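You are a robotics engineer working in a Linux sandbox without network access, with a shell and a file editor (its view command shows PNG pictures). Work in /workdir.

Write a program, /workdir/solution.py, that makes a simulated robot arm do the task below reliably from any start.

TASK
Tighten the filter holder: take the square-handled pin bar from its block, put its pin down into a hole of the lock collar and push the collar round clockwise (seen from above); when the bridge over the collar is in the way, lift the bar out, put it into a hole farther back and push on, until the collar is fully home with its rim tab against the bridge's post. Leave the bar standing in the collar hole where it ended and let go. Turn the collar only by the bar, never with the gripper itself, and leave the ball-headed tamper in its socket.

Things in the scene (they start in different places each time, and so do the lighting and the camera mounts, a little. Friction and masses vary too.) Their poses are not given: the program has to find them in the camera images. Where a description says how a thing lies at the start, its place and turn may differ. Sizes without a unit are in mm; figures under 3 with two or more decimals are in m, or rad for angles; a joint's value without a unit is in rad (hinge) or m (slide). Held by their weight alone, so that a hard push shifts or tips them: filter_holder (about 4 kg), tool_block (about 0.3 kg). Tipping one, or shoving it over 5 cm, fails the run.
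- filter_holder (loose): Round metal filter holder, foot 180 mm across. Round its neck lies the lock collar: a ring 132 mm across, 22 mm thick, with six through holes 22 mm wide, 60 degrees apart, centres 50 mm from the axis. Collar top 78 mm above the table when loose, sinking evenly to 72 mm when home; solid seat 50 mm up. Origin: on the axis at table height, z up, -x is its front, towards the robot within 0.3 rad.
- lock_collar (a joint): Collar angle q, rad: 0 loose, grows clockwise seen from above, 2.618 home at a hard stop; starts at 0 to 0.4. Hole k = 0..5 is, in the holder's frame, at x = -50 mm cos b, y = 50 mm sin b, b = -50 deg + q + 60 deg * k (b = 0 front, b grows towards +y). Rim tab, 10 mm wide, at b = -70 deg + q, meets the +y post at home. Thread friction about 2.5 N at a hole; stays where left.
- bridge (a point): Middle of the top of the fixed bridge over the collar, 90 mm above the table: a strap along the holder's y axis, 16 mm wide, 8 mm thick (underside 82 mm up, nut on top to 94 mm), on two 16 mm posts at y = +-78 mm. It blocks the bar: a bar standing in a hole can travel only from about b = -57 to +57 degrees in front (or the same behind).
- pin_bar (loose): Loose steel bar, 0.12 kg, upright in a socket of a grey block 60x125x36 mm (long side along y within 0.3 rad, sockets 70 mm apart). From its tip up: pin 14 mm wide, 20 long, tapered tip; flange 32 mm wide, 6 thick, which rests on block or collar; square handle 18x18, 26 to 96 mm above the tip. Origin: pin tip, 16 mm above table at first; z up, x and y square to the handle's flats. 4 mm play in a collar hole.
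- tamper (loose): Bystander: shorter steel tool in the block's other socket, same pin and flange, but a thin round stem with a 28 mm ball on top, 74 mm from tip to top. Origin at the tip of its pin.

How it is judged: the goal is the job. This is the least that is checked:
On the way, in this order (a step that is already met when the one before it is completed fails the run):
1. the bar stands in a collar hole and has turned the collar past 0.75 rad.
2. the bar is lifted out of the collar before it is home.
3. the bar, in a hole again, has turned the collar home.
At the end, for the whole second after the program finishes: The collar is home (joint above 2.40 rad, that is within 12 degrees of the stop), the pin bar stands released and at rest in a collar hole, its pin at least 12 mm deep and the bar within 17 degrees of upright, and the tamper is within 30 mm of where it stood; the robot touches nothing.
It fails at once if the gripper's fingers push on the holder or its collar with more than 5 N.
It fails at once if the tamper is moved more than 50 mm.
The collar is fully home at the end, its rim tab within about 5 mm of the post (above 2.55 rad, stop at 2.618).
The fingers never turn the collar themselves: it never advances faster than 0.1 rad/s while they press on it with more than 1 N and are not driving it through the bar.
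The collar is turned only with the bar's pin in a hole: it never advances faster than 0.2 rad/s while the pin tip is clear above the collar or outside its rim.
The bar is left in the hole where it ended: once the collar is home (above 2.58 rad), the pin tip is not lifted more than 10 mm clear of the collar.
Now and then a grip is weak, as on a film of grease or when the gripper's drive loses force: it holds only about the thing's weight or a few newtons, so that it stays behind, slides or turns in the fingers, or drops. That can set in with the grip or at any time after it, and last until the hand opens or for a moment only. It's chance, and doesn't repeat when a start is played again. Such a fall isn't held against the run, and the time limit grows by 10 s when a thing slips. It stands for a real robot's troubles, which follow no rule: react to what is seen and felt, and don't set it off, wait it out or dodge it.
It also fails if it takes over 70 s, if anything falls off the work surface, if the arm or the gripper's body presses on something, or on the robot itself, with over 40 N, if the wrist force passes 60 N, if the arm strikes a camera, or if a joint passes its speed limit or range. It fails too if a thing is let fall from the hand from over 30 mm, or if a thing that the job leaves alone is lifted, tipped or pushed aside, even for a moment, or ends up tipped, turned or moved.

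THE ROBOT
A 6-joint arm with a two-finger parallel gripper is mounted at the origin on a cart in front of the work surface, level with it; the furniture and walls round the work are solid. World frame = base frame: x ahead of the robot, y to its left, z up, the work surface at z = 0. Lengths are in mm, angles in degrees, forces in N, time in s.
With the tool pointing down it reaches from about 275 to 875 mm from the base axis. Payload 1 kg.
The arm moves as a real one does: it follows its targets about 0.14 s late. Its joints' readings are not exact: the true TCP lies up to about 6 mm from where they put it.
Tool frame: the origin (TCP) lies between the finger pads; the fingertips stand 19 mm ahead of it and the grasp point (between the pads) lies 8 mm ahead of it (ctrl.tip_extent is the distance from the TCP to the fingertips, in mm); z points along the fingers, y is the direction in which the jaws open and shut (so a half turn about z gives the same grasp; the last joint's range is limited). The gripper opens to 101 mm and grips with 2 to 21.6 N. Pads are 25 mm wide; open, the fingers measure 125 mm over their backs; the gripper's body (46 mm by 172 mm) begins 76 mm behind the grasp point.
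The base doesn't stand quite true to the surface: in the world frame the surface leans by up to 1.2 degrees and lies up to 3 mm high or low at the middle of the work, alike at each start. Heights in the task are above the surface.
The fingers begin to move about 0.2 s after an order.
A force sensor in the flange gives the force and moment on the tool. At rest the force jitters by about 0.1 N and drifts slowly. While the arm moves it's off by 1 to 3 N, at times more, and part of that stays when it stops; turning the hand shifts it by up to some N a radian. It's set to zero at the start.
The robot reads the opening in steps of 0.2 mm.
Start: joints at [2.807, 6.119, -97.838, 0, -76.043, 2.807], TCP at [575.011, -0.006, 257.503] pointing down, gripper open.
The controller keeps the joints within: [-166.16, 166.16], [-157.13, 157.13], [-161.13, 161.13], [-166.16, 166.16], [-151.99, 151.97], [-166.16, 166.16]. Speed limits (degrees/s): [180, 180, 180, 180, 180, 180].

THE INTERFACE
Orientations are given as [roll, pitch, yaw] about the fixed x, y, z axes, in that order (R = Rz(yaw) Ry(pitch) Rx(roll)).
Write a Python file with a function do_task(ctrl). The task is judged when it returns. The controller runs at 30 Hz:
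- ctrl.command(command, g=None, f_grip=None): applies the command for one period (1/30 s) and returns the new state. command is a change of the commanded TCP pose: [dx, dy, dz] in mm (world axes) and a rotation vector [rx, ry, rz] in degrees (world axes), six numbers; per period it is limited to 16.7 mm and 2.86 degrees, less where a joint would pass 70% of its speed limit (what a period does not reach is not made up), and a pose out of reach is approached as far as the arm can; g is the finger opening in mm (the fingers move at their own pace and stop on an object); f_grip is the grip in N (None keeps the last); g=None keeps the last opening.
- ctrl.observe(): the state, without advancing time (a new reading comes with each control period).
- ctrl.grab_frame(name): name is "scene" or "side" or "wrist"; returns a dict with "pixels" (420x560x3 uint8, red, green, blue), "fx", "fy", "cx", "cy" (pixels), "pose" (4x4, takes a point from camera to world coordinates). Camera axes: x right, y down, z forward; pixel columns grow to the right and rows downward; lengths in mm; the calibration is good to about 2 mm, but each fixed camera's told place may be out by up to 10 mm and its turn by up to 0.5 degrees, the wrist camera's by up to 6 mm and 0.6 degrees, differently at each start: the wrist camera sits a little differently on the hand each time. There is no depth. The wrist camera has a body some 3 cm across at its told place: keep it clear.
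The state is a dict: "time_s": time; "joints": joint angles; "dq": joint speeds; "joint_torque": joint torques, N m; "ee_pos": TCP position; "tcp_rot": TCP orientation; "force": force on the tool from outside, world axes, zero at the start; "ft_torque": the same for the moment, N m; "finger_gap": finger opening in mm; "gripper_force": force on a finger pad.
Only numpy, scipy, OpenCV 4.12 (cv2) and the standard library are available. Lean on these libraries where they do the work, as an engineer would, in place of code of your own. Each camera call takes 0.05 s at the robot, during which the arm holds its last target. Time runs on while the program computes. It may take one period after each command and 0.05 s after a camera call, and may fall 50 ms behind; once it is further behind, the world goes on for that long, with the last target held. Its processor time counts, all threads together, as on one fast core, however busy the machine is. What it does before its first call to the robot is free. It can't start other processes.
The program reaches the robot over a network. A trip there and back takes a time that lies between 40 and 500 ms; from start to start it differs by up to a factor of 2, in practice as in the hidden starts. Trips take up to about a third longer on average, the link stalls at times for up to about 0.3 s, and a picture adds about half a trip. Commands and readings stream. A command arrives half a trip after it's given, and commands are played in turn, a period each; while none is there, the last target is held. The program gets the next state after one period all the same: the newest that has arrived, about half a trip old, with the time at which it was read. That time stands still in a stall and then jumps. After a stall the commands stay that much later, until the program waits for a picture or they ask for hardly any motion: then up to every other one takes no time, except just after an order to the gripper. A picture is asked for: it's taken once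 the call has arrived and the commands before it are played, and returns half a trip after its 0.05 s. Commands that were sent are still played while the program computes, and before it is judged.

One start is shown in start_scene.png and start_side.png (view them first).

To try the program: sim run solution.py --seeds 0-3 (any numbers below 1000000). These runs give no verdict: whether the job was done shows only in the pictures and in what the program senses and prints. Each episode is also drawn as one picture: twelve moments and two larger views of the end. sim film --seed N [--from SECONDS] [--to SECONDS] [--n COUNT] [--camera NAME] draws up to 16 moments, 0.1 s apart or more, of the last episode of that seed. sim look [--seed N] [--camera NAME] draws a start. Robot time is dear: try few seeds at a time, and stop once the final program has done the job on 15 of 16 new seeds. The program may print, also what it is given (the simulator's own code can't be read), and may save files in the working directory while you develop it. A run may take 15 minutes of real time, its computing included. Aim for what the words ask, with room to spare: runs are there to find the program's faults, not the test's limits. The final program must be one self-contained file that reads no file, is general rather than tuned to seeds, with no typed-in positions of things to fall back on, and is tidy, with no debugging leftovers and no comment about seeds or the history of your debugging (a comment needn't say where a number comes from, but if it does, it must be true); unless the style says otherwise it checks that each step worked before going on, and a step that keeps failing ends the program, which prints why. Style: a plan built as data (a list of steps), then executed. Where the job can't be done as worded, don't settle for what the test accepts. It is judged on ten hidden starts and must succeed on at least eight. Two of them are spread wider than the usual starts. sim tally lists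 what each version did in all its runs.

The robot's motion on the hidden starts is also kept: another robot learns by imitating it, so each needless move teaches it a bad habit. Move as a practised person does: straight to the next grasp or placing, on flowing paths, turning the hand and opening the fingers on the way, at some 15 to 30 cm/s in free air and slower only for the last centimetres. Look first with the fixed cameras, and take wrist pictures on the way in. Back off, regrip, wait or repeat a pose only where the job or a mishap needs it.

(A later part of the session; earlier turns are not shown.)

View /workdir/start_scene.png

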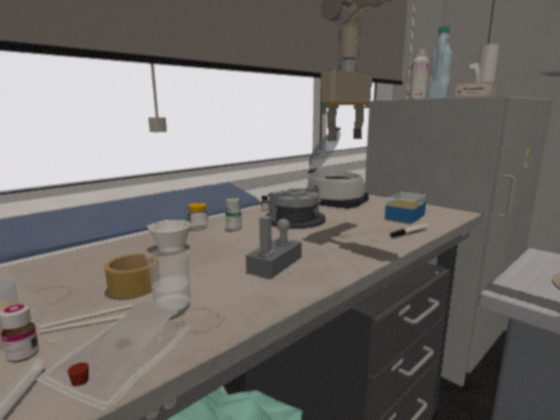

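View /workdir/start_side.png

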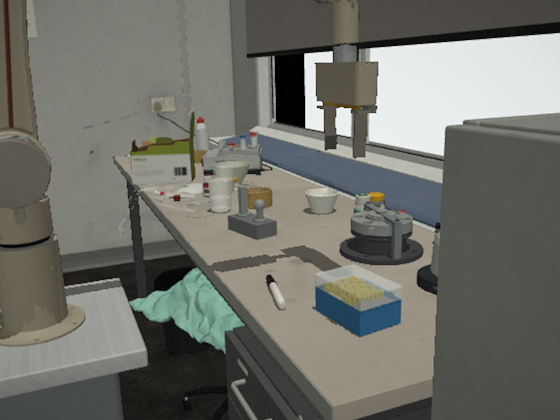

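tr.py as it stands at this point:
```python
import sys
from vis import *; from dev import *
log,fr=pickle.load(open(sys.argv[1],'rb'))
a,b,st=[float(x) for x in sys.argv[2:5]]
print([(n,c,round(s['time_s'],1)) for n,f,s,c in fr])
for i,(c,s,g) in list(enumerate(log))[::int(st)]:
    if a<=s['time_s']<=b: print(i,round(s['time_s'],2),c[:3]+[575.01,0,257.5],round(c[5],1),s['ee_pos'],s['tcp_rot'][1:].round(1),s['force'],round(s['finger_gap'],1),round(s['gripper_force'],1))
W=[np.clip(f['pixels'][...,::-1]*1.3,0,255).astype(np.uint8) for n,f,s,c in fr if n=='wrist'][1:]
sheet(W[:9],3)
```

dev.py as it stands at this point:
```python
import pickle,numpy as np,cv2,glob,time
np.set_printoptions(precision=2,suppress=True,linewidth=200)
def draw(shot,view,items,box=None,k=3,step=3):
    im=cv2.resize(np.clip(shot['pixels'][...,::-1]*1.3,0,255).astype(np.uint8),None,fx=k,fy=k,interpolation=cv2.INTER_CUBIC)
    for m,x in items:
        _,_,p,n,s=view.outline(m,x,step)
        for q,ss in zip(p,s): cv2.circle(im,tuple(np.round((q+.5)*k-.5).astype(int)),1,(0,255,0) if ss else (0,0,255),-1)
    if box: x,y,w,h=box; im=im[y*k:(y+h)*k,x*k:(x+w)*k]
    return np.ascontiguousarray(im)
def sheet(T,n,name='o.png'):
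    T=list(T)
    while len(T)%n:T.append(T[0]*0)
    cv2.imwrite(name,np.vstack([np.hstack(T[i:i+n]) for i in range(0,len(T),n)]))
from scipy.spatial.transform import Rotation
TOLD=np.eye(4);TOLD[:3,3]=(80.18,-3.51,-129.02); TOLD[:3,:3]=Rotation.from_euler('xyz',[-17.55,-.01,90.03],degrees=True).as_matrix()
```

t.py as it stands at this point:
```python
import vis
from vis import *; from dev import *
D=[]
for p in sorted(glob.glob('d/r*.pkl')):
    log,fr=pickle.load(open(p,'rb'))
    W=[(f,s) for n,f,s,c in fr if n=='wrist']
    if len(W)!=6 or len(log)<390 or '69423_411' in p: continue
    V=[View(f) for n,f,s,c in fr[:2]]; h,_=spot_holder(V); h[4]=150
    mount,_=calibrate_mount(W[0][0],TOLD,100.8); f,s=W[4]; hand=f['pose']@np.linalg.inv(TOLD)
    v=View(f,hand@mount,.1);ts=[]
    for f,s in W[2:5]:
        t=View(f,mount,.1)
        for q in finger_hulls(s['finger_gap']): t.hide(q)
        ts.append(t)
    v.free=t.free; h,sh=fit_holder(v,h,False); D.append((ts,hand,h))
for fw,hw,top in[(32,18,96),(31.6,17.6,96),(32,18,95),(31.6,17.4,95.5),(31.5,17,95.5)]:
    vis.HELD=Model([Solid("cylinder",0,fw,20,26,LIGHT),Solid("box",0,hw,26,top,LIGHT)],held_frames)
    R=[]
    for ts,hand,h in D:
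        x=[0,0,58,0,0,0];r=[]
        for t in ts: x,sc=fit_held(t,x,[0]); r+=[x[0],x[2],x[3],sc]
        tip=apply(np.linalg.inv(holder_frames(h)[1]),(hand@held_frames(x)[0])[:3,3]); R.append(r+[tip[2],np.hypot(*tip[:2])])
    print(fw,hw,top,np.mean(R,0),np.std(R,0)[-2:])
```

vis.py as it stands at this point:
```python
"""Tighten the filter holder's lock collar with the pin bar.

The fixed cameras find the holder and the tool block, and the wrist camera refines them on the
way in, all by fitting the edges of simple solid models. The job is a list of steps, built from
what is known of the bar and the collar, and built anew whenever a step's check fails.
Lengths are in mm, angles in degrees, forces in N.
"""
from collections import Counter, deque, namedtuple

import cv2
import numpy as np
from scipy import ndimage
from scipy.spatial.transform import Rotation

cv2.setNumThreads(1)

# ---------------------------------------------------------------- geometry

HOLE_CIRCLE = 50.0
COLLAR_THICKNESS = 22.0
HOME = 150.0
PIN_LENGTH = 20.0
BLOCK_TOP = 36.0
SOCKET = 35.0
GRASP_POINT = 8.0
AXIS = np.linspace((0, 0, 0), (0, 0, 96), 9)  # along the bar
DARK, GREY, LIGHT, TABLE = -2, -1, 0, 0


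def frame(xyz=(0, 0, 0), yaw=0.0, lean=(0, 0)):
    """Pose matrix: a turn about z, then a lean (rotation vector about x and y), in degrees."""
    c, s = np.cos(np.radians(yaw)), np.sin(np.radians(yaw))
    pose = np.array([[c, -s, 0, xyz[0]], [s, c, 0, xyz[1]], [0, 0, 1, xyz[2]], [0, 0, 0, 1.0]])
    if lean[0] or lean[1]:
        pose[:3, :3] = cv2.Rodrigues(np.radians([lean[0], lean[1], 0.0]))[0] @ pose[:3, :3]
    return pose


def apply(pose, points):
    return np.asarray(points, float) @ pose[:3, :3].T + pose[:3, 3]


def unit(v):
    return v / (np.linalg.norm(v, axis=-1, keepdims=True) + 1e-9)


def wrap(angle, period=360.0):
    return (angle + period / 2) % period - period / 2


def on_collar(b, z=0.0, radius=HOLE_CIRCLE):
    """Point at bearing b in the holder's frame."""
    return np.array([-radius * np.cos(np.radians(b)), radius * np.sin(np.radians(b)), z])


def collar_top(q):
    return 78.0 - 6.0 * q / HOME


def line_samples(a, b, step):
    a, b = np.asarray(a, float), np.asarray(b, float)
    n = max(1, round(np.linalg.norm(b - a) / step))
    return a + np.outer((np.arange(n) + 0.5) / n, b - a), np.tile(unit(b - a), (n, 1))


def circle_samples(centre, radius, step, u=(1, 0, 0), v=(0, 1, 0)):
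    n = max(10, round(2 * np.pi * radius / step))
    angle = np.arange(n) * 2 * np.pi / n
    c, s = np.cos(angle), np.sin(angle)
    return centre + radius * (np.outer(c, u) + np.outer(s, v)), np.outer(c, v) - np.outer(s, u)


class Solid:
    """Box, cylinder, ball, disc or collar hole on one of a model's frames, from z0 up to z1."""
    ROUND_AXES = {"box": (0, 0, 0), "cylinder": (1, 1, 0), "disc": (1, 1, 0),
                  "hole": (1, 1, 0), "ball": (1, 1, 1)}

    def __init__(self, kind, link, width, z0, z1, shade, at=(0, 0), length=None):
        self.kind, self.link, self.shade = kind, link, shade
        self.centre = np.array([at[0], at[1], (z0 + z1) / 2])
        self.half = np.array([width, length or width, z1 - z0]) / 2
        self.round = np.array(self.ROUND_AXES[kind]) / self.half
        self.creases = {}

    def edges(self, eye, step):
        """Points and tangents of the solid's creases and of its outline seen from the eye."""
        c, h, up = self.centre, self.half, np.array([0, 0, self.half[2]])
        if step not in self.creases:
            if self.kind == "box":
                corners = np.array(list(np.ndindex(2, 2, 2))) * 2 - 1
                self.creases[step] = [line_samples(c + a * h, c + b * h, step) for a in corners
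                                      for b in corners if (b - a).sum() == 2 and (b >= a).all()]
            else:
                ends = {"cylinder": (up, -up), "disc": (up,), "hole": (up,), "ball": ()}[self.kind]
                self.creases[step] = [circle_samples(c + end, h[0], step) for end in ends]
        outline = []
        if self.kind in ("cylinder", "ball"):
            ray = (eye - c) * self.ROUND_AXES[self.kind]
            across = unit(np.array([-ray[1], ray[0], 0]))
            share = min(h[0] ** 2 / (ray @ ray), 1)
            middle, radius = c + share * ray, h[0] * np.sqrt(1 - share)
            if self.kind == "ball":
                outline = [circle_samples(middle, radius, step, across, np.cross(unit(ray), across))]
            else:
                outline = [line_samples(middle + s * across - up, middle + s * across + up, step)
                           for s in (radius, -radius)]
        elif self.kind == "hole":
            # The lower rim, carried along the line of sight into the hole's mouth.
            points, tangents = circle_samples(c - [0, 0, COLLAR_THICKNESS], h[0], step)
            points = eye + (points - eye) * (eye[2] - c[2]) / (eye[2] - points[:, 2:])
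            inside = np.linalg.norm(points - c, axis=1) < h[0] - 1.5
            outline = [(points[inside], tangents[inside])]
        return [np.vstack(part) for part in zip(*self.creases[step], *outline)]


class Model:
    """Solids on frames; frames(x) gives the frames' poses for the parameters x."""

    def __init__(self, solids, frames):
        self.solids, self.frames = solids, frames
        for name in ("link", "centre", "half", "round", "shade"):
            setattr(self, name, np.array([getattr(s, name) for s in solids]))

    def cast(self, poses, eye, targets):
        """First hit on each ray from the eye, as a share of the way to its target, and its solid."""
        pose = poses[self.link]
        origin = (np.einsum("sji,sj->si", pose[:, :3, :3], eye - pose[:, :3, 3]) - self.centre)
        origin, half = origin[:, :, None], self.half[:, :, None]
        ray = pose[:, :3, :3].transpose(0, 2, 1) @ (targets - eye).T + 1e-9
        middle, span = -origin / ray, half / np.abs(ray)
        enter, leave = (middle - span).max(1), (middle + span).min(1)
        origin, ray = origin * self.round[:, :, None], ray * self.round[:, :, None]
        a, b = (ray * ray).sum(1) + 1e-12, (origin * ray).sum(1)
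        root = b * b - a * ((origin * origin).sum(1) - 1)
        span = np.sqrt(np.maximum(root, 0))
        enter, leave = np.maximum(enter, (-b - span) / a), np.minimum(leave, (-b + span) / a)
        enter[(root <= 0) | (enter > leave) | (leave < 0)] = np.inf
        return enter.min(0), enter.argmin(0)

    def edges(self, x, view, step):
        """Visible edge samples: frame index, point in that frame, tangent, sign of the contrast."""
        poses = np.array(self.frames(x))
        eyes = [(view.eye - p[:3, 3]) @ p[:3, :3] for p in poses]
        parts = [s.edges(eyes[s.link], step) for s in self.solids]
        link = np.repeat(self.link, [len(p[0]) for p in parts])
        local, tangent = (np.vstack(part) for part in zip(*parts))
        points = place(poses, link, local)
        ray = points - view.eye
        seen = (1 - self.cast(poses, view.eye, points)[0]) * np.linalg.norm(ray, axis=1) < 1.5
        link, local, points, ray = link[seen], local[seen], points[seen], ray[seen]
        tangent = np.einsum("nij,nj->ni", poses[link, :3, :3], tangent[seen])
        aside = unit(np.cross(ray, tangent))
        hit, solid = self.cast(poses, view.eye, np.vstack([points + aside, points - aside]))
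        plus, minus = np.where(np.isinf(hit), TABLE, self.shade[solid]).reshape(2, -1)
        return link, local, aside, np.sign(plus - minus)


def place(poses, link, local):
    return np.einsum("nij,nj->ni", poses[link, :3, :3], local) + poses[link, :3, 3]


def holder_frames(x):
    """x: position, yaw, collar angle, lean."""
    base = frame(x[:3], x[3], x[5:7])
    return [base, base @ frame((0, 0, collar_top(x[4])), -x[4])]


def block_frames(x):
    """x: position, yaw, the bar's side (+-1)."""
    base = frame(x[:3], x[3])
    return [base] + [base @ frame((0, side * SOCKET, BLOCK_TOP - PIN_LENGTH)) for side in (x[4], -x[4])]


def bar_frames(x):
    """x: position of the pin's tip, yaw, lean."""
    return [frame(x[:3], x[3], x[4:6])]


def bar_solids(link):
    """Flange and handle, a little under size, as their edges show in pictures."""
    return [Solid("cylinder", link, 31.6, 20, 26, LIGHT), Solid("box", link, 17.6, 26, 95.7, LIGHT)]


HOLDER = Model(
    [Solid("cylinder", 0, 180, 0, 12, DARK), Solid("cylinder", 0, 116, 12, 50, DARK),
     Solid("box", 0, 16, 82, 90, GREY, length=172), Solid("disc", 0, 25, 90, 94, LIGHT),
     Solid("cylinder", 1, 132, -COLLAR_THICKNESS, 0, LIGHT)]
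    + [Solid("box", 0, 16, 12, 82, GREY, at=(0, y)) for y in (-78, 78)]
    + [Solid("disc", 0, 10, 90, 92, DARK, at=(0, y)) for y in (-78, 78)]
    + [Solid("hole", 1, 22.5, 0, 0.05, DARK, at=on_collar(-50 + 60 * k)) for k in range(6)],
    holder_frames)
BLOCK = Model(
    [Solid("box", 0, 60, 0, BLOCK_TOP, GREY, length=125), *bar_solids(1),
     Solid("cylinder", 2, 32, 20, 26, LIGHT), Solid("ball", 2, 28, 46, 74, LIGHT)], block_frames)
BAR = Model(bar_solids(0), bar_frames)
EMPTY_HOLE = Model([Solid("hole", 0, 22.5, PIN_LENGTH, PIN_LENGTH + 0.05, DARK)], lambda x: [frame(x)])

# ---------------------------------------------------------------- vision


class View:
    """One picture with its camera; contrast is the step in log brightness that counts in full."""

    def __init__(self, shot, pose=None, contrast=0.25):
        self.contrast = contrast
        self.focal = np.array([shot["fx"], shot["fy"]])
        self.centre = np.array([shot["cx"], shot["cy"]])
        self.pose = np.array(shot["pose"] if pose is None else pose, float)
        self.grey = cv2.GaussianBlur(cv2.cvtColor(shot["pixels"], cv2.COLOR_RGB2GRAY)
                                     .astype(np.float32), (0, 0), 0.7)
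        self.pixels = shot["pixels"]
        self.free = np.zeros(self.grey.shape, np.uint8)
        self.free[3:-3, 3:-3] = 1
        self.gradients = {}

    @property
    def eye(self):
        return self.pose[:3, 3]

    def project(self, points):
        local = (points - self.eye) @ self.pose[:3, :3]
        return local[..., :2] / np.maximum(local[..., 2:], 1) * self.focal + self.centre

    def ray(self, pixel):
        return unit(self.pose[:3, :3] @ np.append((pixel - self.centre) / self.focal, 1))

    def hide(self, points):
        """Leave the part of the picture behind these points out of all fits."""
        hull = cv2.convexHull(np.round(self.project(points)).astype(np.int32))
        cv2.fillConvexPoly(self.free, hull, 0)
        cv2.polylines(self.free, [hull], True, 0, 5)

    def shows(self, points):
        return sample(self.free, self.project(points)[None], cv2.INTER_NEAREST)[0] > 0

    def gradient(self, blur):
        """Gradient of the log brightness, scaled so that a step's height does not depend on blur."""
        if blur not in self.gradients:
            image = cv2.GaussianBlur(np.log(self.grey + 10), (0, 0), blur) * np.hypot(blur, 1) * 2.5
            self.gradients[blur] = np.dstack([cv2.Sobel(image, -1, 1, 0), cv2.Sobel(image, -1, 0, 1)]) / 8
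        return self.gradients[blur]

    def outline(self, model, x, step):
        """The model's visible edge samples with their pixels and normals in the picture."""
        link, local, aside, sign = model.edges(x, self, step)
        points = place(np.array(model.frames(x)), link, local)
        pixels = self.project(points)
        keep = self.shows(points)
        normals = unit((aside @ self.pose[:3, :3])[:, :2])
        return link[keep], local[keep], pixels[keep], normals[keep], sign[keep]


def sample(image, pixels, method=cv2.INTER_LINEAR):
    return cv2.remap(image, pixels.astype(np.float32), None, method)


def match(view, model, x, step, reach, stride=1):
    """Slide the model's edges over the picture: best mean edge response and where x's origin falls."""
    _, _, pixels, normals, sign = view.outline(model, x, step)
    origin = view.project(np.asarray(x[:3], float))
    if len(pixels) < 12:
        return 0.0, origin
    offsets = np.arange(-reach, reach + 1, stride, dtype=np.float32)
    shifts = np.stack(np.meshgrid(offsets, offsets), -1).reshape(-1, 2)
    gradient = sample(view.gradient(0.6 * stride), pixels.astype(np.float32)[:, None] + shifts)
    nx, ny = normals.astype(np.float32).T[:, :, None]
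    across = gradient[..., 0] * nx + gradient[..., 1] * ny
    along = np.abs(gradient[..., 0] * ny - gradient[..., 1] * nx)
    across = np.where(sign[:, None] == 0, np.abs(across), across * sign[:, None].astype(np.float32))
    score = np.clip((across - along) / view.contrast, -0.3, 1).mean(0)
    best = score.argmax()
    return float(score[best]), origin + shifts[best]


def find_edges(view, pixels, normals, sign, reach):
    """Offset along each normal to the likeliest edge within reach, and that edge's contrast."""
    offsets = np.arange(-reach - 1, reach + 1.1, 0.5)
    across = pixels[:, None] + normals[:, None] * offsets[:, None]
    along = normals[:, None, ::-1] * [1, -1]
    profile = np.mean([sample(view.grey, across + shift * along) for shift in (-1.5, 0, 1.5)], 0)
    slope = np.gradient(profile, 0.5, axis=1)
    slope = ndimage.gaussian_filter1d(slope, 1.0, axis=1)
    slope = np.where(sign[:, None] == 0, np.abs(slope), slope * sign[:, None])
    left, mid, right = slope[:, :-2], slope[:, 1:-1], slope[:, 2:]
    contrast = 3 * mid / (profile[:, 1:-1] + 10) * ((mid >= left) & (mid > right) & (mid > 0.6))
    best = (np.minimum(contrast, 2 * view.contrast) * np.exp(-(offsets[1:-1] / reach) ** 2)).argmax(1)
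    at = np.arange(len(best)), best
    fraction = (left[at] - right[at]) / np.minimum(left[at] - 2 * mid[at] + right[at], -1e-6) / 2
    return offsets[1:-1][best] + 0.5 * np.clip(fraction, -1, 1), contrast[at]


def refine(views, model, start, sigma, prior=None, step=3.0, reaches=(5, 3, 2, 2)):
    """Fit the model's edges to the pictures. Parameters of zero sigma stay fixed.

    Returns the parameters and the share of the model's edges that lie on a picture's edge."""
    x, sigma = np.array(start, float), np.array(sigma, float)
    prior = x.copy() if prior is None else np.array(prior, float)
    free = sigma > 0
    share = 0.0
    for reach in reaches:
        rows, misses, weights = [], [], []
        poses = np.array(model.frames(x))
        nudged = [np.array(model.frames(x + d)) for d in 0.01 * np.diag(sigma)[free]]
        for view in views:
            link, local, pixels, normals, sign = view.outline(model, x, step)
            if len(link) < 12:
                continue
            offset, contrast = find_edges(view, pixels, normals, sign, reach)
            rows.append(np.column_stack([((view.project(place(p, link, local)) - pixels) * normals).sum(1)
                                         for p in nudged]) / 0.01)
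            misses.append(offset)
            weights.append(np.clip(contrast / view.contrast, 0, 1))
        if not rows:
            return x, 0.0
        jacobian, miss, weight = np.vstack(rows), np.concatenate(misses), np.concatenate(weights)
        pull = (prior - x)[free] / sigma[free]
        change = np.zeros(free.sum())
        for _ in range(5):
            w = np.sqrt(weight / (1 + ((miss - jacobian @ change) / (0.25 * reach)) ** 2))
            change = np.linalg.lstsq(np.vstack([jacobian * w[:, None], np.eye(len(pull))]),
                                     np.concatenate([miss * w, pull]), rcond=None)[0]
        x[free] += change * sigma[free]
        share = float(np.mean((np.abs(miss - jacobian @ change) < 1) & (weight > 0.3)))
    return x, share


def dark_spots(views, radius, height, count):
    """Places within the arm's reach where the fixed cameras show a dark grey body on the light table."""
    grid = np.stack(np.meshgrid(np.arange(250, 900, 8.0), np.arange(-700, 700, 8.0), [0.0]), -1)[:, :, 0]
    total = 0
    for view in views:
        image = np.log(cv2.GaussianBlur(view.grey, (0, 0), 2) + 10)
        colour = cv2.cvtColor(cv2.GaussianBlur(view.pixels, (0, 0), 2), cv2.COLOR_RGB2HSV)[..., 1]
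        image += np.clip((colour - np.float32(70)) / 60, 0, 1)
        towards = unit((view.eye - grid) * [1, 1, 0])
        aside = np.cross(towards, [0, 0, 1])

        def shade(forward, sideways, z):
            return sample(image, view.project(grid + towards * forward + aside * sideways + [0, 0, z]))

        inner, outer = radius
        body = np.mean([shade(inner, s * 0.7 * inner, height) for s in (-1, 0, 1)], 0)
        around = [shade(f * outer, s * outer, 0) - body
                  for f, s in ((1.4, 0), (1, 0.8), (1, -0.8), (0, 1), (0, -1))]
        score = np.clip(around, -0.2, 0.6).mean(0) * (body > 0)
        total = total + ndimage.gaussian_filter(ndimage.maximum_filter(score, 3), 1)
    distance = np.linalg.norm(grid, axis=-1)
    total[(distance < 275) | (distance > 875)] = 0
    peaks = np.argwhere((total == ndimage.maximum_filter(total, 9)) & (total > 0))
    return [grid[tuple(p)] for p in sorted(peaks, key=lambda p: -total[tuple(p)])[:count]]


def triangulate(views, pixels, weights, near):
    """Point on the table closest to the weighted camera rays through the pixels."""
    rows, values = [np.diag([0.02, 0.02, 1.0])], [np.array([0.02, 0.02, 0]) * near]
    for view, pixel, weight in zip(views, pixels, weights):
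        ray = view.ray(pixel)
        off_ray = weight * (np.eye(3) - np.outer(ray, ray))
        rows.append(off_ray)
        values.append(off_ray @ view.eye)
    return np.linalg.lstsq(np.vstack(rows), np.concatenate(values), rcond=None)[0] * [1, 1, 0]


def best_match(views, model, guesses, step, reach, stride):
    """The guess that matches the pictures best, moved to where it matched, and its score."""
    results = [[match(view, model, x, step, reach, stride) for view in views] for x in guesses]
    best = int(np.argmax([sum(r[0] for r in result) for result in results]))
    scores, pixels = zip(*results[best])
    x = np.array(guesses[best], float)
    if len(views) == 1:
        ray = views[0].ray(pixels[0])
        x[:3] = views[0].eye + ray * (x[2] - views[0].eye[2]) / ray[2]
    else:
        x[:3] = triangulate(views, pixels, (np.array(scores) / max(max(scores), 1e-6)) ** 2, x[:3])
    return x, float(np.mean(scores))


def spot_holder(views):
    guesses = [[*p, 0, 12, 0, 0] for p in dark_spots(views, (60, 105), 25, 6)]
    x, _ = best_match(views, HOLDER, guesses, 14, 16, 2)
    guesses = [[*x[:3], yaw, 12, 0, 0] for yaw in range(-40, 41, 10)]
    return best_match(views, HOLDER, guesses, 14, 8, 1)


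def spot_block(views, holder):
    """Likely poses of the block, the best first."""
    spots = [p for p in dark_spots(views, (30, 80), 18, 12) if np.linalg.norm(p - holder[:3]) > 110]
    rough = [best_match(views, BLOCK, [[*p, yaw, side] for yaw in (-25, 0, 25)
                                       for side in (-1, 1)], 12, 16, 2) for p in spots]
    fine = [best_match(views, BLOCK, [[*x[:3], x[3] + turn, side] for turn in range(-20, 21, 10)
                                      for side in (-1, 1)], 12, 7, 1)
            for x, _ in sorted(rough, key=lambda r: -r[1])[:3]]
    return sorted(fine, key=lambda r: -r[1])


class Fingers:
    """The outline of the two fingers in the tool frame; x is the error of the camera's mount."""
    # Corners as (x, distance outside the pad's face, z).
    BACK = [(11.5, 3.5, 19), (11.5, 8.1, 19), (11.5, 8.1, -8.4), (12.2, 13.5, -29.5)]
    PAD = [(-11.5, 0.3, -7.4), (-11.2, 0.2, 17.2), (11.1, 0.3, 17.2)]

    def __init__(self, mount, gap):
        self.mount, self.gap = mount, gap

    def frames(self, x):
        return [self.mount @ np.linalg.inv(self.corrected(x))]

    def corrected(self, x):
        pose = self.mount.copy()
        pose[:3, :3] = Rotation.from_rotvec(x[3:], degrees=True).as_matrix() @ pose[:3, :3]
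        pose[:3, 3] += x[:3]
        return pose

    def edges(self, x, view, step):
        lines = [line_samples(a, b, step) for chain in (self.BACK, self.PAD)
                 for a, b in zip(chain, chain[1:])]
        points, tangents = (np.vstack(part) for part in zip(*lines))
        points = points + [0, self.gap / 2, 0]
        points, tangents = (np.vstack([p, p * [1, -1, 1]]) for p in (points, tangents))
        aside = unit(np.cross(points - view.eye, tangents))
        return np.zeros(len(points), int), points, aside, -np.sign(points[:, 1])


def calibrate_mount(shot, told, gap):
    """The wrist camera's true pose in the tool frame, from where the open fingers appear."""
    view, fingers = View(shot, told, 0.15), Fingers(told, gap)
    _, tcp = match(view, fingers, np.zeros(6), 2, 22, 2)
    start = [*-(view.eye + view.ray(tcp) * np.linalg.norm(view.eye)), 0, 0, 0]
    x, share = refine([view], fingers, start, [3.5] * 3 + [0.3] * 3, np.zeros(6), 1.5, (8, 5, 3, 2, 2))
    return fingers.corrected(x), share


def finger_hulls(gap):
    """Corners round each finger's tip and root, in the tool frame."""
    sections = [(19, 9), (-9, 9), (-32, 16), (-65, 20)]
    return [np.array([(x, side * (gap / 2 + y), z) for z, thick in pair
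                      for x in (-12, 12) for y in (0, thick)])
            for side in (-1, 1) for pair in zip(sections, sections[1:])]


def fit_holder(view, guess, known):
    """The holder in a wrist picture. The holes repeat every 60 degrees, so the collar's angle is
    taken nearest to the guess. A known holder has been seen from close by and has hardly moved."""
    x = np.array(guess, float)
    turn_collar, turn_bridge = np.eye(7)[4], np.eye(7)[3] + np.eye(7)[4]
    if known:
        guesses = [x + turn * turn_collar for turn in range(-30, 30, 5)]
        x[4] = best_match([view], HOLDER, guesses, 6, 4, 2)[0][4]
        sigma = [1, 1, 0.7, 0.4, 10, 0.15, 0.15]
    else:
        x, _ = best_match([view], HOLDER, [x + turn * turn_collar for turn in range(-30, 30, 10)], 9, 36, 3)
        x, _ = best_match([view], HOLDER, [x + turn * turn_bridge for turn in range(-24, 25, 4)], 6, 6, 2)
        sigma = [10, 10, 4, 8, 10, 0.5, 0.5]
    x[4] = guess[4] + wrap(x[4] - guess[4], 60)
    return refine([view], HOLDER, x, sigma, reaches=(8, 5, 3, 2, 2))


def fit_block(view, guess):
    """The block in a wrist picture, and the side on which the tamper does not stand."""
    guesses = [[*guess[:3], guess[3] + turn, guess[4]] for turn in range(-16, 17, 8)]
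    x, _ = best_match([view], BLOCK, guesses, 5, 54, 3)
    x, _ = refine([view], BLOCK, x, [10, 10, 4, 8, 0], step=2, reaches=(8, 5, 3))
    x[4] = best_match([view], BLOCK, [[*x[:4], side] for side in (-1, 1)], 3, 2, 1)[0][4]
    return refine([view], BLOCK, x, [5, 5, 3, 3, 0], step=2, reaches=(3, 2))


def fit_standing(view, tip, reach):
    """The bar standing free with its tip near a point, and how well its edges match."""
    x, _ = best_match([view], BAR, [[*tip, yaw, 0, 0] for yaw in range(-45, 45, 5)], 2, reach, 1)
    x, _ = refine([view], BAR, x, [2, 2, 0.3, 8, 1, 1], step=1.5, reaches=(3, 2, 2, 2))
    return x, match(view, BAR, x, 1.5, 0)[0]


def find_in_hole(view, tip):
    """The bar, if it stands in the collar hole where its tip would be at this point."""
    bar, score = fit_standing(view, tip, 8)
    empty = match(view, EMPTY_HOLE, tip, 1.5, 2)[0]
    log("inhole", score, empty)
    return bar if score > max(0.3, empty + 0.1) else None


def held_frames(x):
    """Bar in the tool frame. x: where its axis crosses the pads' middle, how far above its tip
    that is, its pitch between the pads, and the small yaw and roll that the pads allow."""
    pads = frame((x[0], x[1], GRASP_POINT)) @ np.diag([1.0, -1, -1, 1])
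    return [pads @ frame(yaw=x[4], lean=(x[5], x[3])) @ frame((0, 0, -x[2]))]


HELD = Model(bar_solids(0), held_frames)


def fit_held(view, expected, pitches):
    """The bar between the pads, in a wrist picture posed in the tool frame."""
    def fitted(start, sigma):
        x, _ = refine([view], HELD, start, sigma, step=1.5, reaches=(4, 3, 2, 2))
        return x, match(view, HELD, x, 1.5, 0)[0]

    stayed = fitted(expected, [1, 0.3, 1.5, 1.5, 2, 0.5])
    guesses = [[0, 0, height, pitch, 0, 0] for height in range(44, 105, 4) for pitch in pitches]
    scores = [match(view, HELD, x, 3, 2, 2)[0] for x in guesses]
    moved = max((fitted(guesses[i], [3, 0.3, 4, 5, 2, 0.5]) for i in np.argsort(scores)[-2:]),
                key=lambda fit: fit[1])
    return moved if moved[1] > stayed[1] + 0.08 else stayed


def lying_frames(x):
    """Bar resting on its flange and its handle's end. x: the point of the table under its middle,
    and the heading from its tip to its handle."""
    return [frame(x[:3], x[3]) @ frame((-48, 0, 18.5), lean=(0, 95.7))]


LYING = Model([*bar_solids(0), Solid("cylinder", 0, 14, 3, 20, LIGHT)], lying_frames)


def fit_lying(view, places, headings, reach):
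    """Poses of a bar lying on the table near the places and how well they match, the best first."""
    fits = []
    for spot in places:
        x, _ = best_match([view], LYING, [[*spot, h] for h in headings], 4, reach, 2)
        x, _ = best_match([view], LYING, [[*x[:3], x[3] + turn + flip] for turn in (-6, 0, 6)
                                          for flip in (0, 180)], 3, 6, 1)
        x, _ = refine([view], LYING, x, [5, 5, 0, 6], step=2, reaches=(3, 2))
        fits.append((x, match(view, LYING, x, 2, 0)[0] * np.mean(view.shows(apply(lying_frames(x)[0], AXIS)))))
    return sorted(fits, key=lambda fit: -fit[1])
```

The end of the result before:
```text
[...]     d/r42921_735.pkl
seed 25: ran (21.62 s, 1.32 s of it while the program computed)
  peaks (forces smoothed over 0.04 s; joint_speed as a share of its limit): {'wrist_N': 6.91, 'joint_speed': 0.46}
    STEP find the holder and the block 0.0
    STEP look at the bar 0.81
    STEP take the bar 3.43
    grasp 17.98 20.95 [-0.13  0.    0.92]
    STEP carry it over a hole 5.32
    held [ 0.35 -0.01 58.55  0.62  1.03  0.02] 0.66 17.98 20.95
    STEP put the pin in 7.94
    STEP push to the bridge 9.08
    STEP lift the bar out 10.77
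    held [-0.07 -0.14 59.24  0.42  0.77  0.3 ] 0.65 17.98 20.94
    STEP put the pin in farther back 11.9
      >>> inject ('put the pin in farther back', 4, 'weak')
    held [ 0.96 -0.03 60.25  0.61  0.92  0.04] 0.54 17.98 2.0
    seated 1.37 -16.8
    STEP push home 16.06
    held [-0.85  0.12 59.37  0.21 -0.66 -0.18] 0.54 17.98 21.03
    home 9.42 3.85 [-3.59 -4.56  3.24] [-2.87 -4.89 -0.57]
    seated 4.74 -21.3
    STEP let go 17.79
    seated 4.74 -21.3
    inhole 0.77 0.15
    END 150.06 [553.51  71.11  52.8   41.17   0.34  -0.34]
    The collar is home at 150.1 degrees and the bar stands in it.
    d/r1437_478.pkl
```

```bash
cd /workdir; sim film --seed 23 --from 30.6 --to 33.4 --n 12 --camera wrist; python3 tr.py d/r49139_1953.pkl 29.3 33.5 4;  python3 tr.py d/r49139_1953.pkl 14 18 5; python3 - <<'E'
from dev import *
log,fr=pickle.load(open('d/r49139_1953.pkl','rb'))
T=[]
for n,f,s,c in fr:
    if n=='wrist' and 13<s['time_s']<66:
        im=np.clip(f['pixels'][...,::-1]*1.3,0,255).astype(np.uint8)[60:420,110:450].copy(); cv2.putText(im,'%.1f'%s['time_s'],(5,20),0,.7,(0,255,255),2);T.append(im)
sheet(T,5)
E
```

View /workdir/o.png

```text
picture: /workdir/pics/part_1_23.png
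[('scene', 0, 0.2), ('side', 0, 0.6), ('wrist', 0, 0.9), ('wrist', 42, 3.2), ('wrist', 144, 7.1), ('wrist', 245, 11.1), ('wrist', 304, 13.6), ('wrist', 343, 15.5), ('wrist', 438, 19.2), ('wrist', 452, 20.2), ('wrist', 475, 22.8), ('wrist', 602, 27.3), ('wrist', 632, 29.0), ('wrist', 664, 30.7), ('wrist', 762, 34.4), ('wrist', 776, 35.4), ('wrist', 800, 38.2), ('wrist', 935, 43.2), ('wrist', 965, 44.8), ('wrist', 995, 46.2), ('wrist', 1009, 47.2), ('wrist', 1039, 49.8), ('wrist', 1218, 56.2), ('wrist', 1236, 57.3), ('wrist', 1258, 60.2), ('wrist', 1386, 64.9), ('wrist', 1468, 68.3), ('wrist', 1512, 70.3), ('wrist', 1616, 74.3), ('wrist', 1630, 75.3), ('wrist', 1654, 77.9), ('wrist', 1783, 82.6), ('wrist', 1814, 84.2), ('wrist', 1843, 85.7), ('wrist', 1953, 89.9)]
636 29.34 [573.51  74.66 206.93] -2.0 [570.64  75.24 210.43] [-24.6  -2.3] [-0.55  0.07  2.39] 17.8 21.0
640 29.52 [583.74  72.15 196.07] -0.9 [570.61  75.33 210.06] [-24.6  -2.3] [-0.55 -0.23  2.22] 17.8 21.0
644 29.61 [592.4   69.98 182.89] 0.1 [570.8   75.37 209.86] [-24.6  -2.3] [-0.3  -0.22  2.23] 17.8 21.0
648 29.77 [593.21  69.48 172.17] 0.2 [574.75  74.93 204.99] [-24.7  -1.6] [-1.71  0.18  2.06] 17.8 21.0
652 29.92 [591.17  69.37 164.95] 0.2 [584.82  72.06 193.06] [-24.8  -0.6] [-2.27 -0.48  2.52] 17.8 21.0
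656 30.06 [590.43  69.26 157.82] 0.2 [591.28  69.71 179.34] [-24.7  -0. ] [-0.64  0.44  1.31] 17.8 21.0
660 30.18 [590.45  69.21 153.73] 0.2 [592.98  69.54 171.91] [-24.9   0.2] [-1.01  0.59  1.88] 17.8 21.0
664 30.83 [590.46  69.2  153.32] 0.2 [590.75  69.26 153.85] [-25.    0.2] [-0.88  0.24  2.32] 17.8 21.0
668 30.95 [591.32  69.17 153.19] -0.1 [590.59  69.22 153.6 ] [-25.    0.2] [-0.65  0.47  2.42] 17.8 21.0
672 31.12 [592.77  69.11 152.98] -0.6 [590.53  69.22 153.45] [-24.9   0.2] [-0.55  0.2   2.58] 17.8 21.0
676 31.24 [593.02  69.1  152.94] -0.7 [590.55  69.1  153.15] [-24.9   0.2] [-0.34  0.06  2.24] 17.8 21.0
680 31.37 [593.02  69.1  152.94] -0.7 [590.38  68.5  151.65] [-24.6  -0.2] [-0.77  0.3   1.67] 17.8 21.0
684 31.52 [593.02  69.1  152.94] -0.7 [592.61  68.75 152.62] [-24.5  -0.6] [-0.32  0.12  1.41] 17.8 21.0
688 31.65 [593.02  69.1  152.94] -0.7 [592.89  68.9  152.75] [-24.4  -0.7] [-1.22 -0.3   2.4 ] 18.3 0.0
692 31.77 [593.02  69.1  152.94] -0.7 [594.58  69.34 154.85] [-24.7  -0.7] [-0.67 -0.12  2.89] 31.7 0.0
696 31.91 [593.19  69.08 151.45] -0.6 [593.59  69.15 153.75] [-24.5  -0.7] [-0.56 -0.29  2.54] 35.8 0.0
700 32.06 [594.18  68.98 143.04] -0.4 [594.07  69.29 154.32] [-24.6  -0.7] [-0.89 -0.1   2.81] 36.0 0.0
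704 32.18 [595.66  68.83 130.54] 0.0 [593.27  69.3  153.32] [-24.3  -0.6] [-0.59  0.71  3.24] 36.0 0.0
708 32.32 [596.65  68.73 122.14] 0.3 [591.46  69.54 148.6 ] [-21.7  -0.5] [-1.04  0.16  2.93] 36.0 0.0
712 32.46 [596.83  68.71 120.65] 0.3 [594.38  69.29 139.83] [-14.7  -0.2] [-0.52  1.49  2.9 ] 36.0 0.0
716 32.59 [596.83  68.71 120.65] 0.3 [597.5   68.93 127.61] [-6.7  0. ] [-0.41 -0.19  1.09] 36.0 0.0
720 32.72 [596.83  68.71 120.65] 0.3 [597.89  68.7  119.18] [-1.9  0.2] [0.69 0.9  0.2 ] 36.0 0.0
724 32.84 [596.83  68.71 120.65] 0.3 [597.11  68.93 117.89] [-0.3  0.3] [-0.07 -0.92  0.22] 36.0 0.0
728 32.98 [596.83  68.71 120.65] 0.3 [597.2   69.09 119.96] [-0.1  0.4] [-0.4  -0.13  0.33] 29.2 0.0
732 33.12 [596.83  68.71 120.65] 0.3 [596.53  68.9  119.86] [0.  0.3] [-0.38 -0.22 -0.22] 10.1 0.0
736 33.22 [596.83  68.71 120.65] 0.3 [596.77  68.83 120.31] [-0.   0.3] [0.19 0.18 0.01] 1.6 0.0
740 33.36 [596.83  68.71 120.74] 0.3 [596.81  68.75 120.58] [-0.   0.3] [-0.06  0.39 -0.17] 0.5 0.0
[('scene', 0, 0.2), ('side', 0, 0.6), ('wrist', 0, 0.9), ('wrist', 42, 3.2), ('wrist', 144, 7.1), ('wrist', 245, 11.1), ('wrist', 304, 13.6), ('wrist', 343, 15.5), ('wrist', 438, 19.2), ('wrist', 452, 20.2), ('wrist', 475, 22.8), ('wrist', 602, 27.3), ('wrist', 632, 29.0), ('wrist', 664, 30.7), ('wrist', 762, 34.4), ('wrist', 776, 35.4), ('wrist', 800, 38.2), ('wrist', 935, 43.2), ('wrist', 965, 44.8), ('wrist', 995, 46.2), ('wrist', 1009, 47.2), ('wrist', 1039, 49.8), ('wrist', 1218, 56.2), ('wrist', 1236, 57.3), ('wrist', 1258, 60.2), ('wrist', 1386, 64.9), ('wrist', 1468, 68.3), ('wrist', 1512, 70.3), ('wrist', 1616, 74.3), ('wrist', 1630, 75.3), ('wrist', 1654, 77.9), ('wrist', 1783, 82.6), ('wrist', 1814, 84.2), ('wrist', 1843, 85.7), ('wrist', 1953, 89.9)]
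310 14.04 [572.86  71.91 161.36] -1.6 [575.33  72.   150.97] [-0.4 -1.6] [ 4.6  -0.42  0.1 ] 17.8 21.0
315 14.2 [572.89  72.   187.07] -1.6 [575.03  71.98 151.16] [-0.3 -1.6] [ 5.72 -0.42  0.13] 17.8 21.0
320 14.37 [573.3   73.16 198.35] -2.0 [565.49  71.16 157.53] [ 1.3 -1.7] [-1.74 -0.52 -1.85] 17.8 21.0
325 14.53 [573.37  73.97 190.43] -2.3 [568.01  70.71 177.15] [ 0.3 -1.7] [-0.99 -2.61 -2.38] 17.8 21.0
330 14.69 [571.07  73.96 180.29] -2.3 [573.85  72.51 198.14] [-5.2 -2. ] [-0.24 -0.68 -0.12] 17.8 21.0
335 14.87 [569.71  73.9  171.51] -2.3 [570.65  73.69 193.53] [-10.1  -2.3] [ 0.3  -0.45  0.93] 17.8 21.0
340 15.05 [569.66  73.84 167.14] -2.3 [569.65  73.72 182.14] [-11.4  -2.4] [ 0.12 -0.94 -0.52] 17.8 21.0
345 15.76 [569.86  73.98 166.75] -2.4 [569.76  73.87 167.24] [-11.7  -2.3] [-0.46  0.03  0.51] 17.8 21.0
350 15.89 [571.41  75.   164.83] -3.1 [569.7   73.84 167.12] [-11.7  -2.3] [-0.48  0.33  0.6 ] 17.8 21.0
355 16.07 [571.84  75.29 164.29] -3.3 [569.76  73.93 166.57] [-11.7  -2.4] [-0.25 -0.05  0.61] 17.8 21.0
360 16.24 [571.84  75.29 164.29] -3.3 [570.21  74.65 163.85] [-11.3  -3. ] [ 0.02  0.03 -0.01] 17.8 21.0
365 16.4 [571.84  75.29 164.29] -3.3 [571.54  75.19 163.97] [-11.2  -3.2] [-0.37 -0.75  0.14] 17.8 21.0
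370 16.58 [571.85  75.29 164.23] -3.3 [573.25  75.49 165.95] [-11.5  -3.3] [-0.19 -0.31  1.25] 32.5 0.0
375 16.74 [572.19  74.83 156.65] -3.1 [572.68  75.38 165.32] [-11.3  -3.3] [ 0.39 -0.46  1.17] 35.8 0.0
380 16.91 [573.21  73.44 133.95] -2.6 [572.33  75.37 164.89] [-11.2  -3.3] [-0.16 -0.14  1.58] 36.0 0.0
385 17.05 [573.71  72.76 122.77] -2.3 [571.77  75.82 159.81] [-9.8 -3.1] [-0.6  -0.69  2.28] 36.0 0.0
390 17.26 [573.72  72.74 122.44] -2.3 [572.54  73.9  136.35] [-4.  -2.6] [-0.71  0.   -1.17] 36.0 0.0
395 17.41 [573.72  72.74 122.44] -2.3 [573.37  72.76 123.08] [-0.8 -2.4] [ 0.84 -0.45  0.26] 36.0 0.0
400 17.59 [573.72  72.74 122.44] -2.3 [574.2   72.95 122.52] [-0.2 -2.3] [ 0.54 -0.08  0.34] 36.0 0.0
405 17.76 [573.72  72.74 122.44] -2.3 [573.8   72.93 122.65] [-0.  -2.3] [-0.22 -0.23 -0.15] 18.1 0.0
410 17.86 [573.72  72.74 122.44] -2.3 [574.07  72.92 122.93] [-0.1 -2.3] [-0.39 -0.    0.05] 4.5 0.0
```

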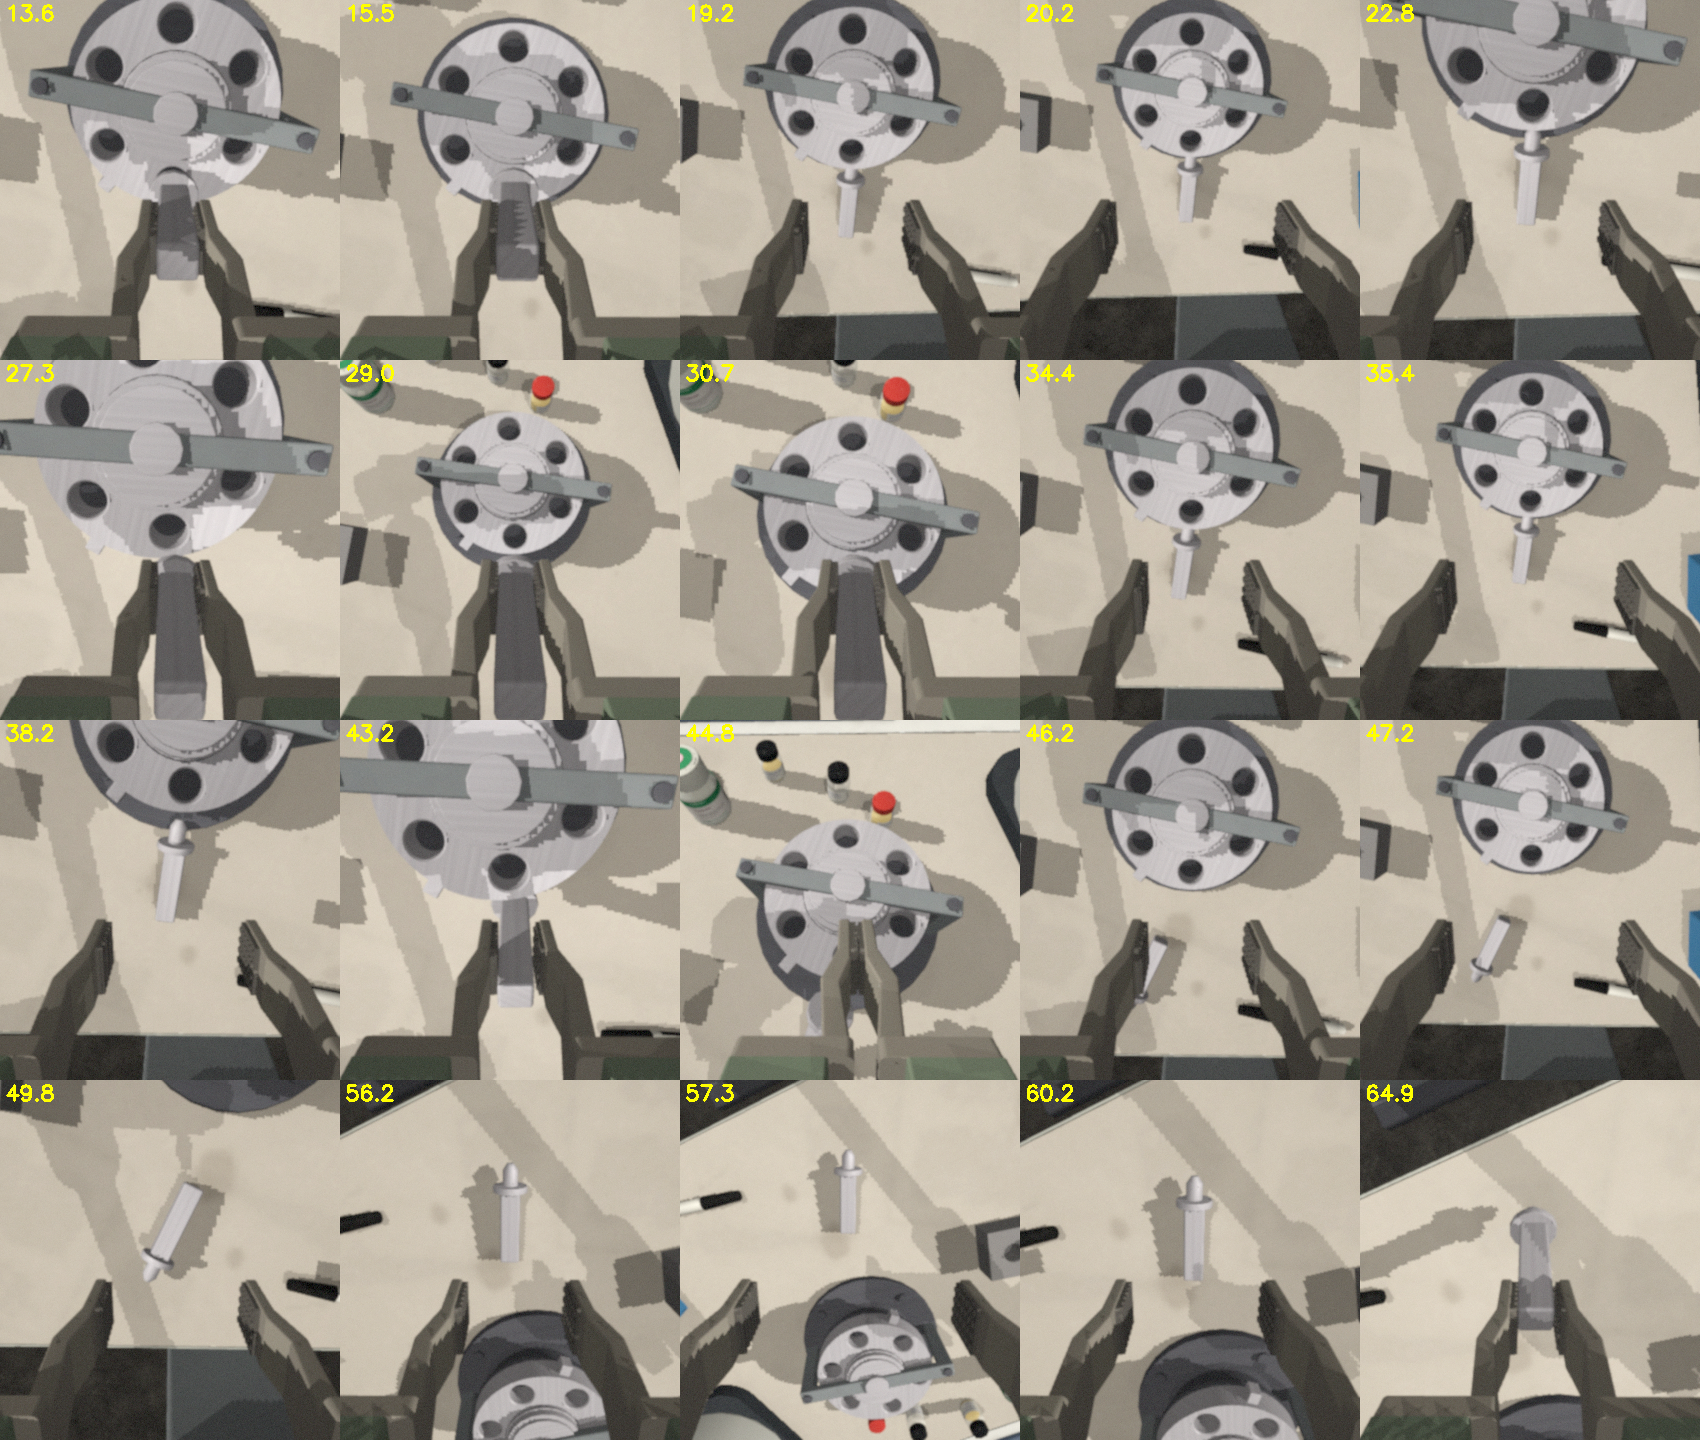

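```bash
cd /workdir; python3 - <<'E'
s=open('vis.py').read()
s=s.replace('''    sections = [(19, 9), (-9, 9), (-32, 16), (-65, 20)]
    return [np.array([(x, side * (gap / 2 + y), z) for z, thick in pair
                      for x in (-12, 12) for y in (0, thick)])''','''    sections = [(19, 1, 9), (-7, 1, 9), (-8, 4.5, 9), (-32, 7, 16), (-65, 7, 20)]  # z, inside, outside
    return [np.array([(x, side * (gap / 2 + y), z) for z, *faces in pair for x in (-12, 12) for y in faces])''')
a=s.index('    guesses = [[0, 0, height'); b=s.index('    return moved if')
s=s[:a]+'''    if stayed[1] > 0.7:
        return stayed
    guesses = [[offset, 0, height, pitch, 0, 0]
               for offset in offsets for height in range(42, 105, 5) for pitch in pitches]
    scores = [match(view, HELD, x, 3, 4, 2)[0] for x in guesses]
    moved = max((fitted(guesses[i], [4, 0.3, 5, 5, 2, 0.5]) for i in np.argsort(scores)[-2 * len(offsets):]),
                key=lambda fit: fit[1])
'''+s[b:]
s=s.replace("def fit_held(view, expected, pitches):","def fit_held(view, expected, offsets, pitches):")
s=s.replace("step=1.5, reaches=(4, 3, 2, 2))\n        return x, match(view, HELD","step=1.5, reaches=(6, 4, 3, 2, 2))\n        return x, match(view, HELD")
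open('vis.py','w').write(s)
E
cat > t.py <<'E'
from vis import *; from dev import *
log,fr=pickle.load(open('d/r49139_1953.pkl','rb'))
W=[(f,s) for n,f,s,c in fr if n=='wrist']
mount,_=calibrate_mount(W[0][0],TOLD,100.8);U=[]
for f,s in W:
    if not(16<s['finger_gap']<20): continue
    v=View(f,mount,.1)
    for q in finger_hulls(s['finger_gap']): v.hide(q)
    t=time.process_time(); x,sc=fit_held(v,[0,0,58,0,0,0],(-12,-6,0,6,12),range(-48,49,8)); print(round(s['time_s'],1),x,round(sc,2),time.process_time()-t)
    U.append(draw(f,v,[(HELD,x)],(225,180,120,240),k=2,step=2))
sheet(U,7)
E
OMP_NUM_THREADS=1 python3 t.py
```

View /workdir/o.png

```text
7.1 [-0.06 -0.04 58.03  0.56 -1.92 -0.3 ] 0.72 0.009595363999999995
11.1 [-0.4  -0.14 58.73  0.32 -1.17 -0.16] 0.82 0.007586213000000008
13.6 [-4.06  0.02 76.52  2.8  -1.33  0.47] 0.72 0.40044937399999997
15.5 [-16.56   0.26  85.17  40.44  -1.52   0.42] 0.77 0.3997307429999999
27.3 [-9.26 -0.03 43.64 -5.49  0.31 -0.07] 0.86 0.38953276000000003
29.0 [ -5.08  -0.03  36.39 -12.65   0.6   -0.  ] 0.85 0.386271448
30.7 [ -5.59  -0.03  36.87 -14.72   0.72  -0.06] 0.86 0.3900950499999998
43.2 [ -9.26  -0.01 102.32  32.04  -0.21  -0.13] 0.53 0.393099721
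64.9 [-10.09  -0.16 101.83 -21.21   2.1    0.35] 0.68 0.3991459829999999
68.3 [-14.47  -0.15 104.44 -24.02   2.96   0.  ] 0.75 0.39736346300000003
70.3 [ -6.96  -0.    98.29 -20.53  -0.6   -0.12] 0.75 0.40296484500000007
82.6 [-9.47 -0.   98.42 -3.69 -0.3   0.15] 0.74 0.39759881299999966
84.2 [-9.66 -0.06 99.04 -3.36 -0.69 -0.17] 0.73 0.39011504999999946
85.7 [ -3.5   -0.15 112.12   4.95  -0.18  -0.5 ] 0.66 0.3954007019999999
89.9 [ 8.81  0.14 69.07 13.14 -0.63 -0.41] 0.64 0.39302110099999954
```

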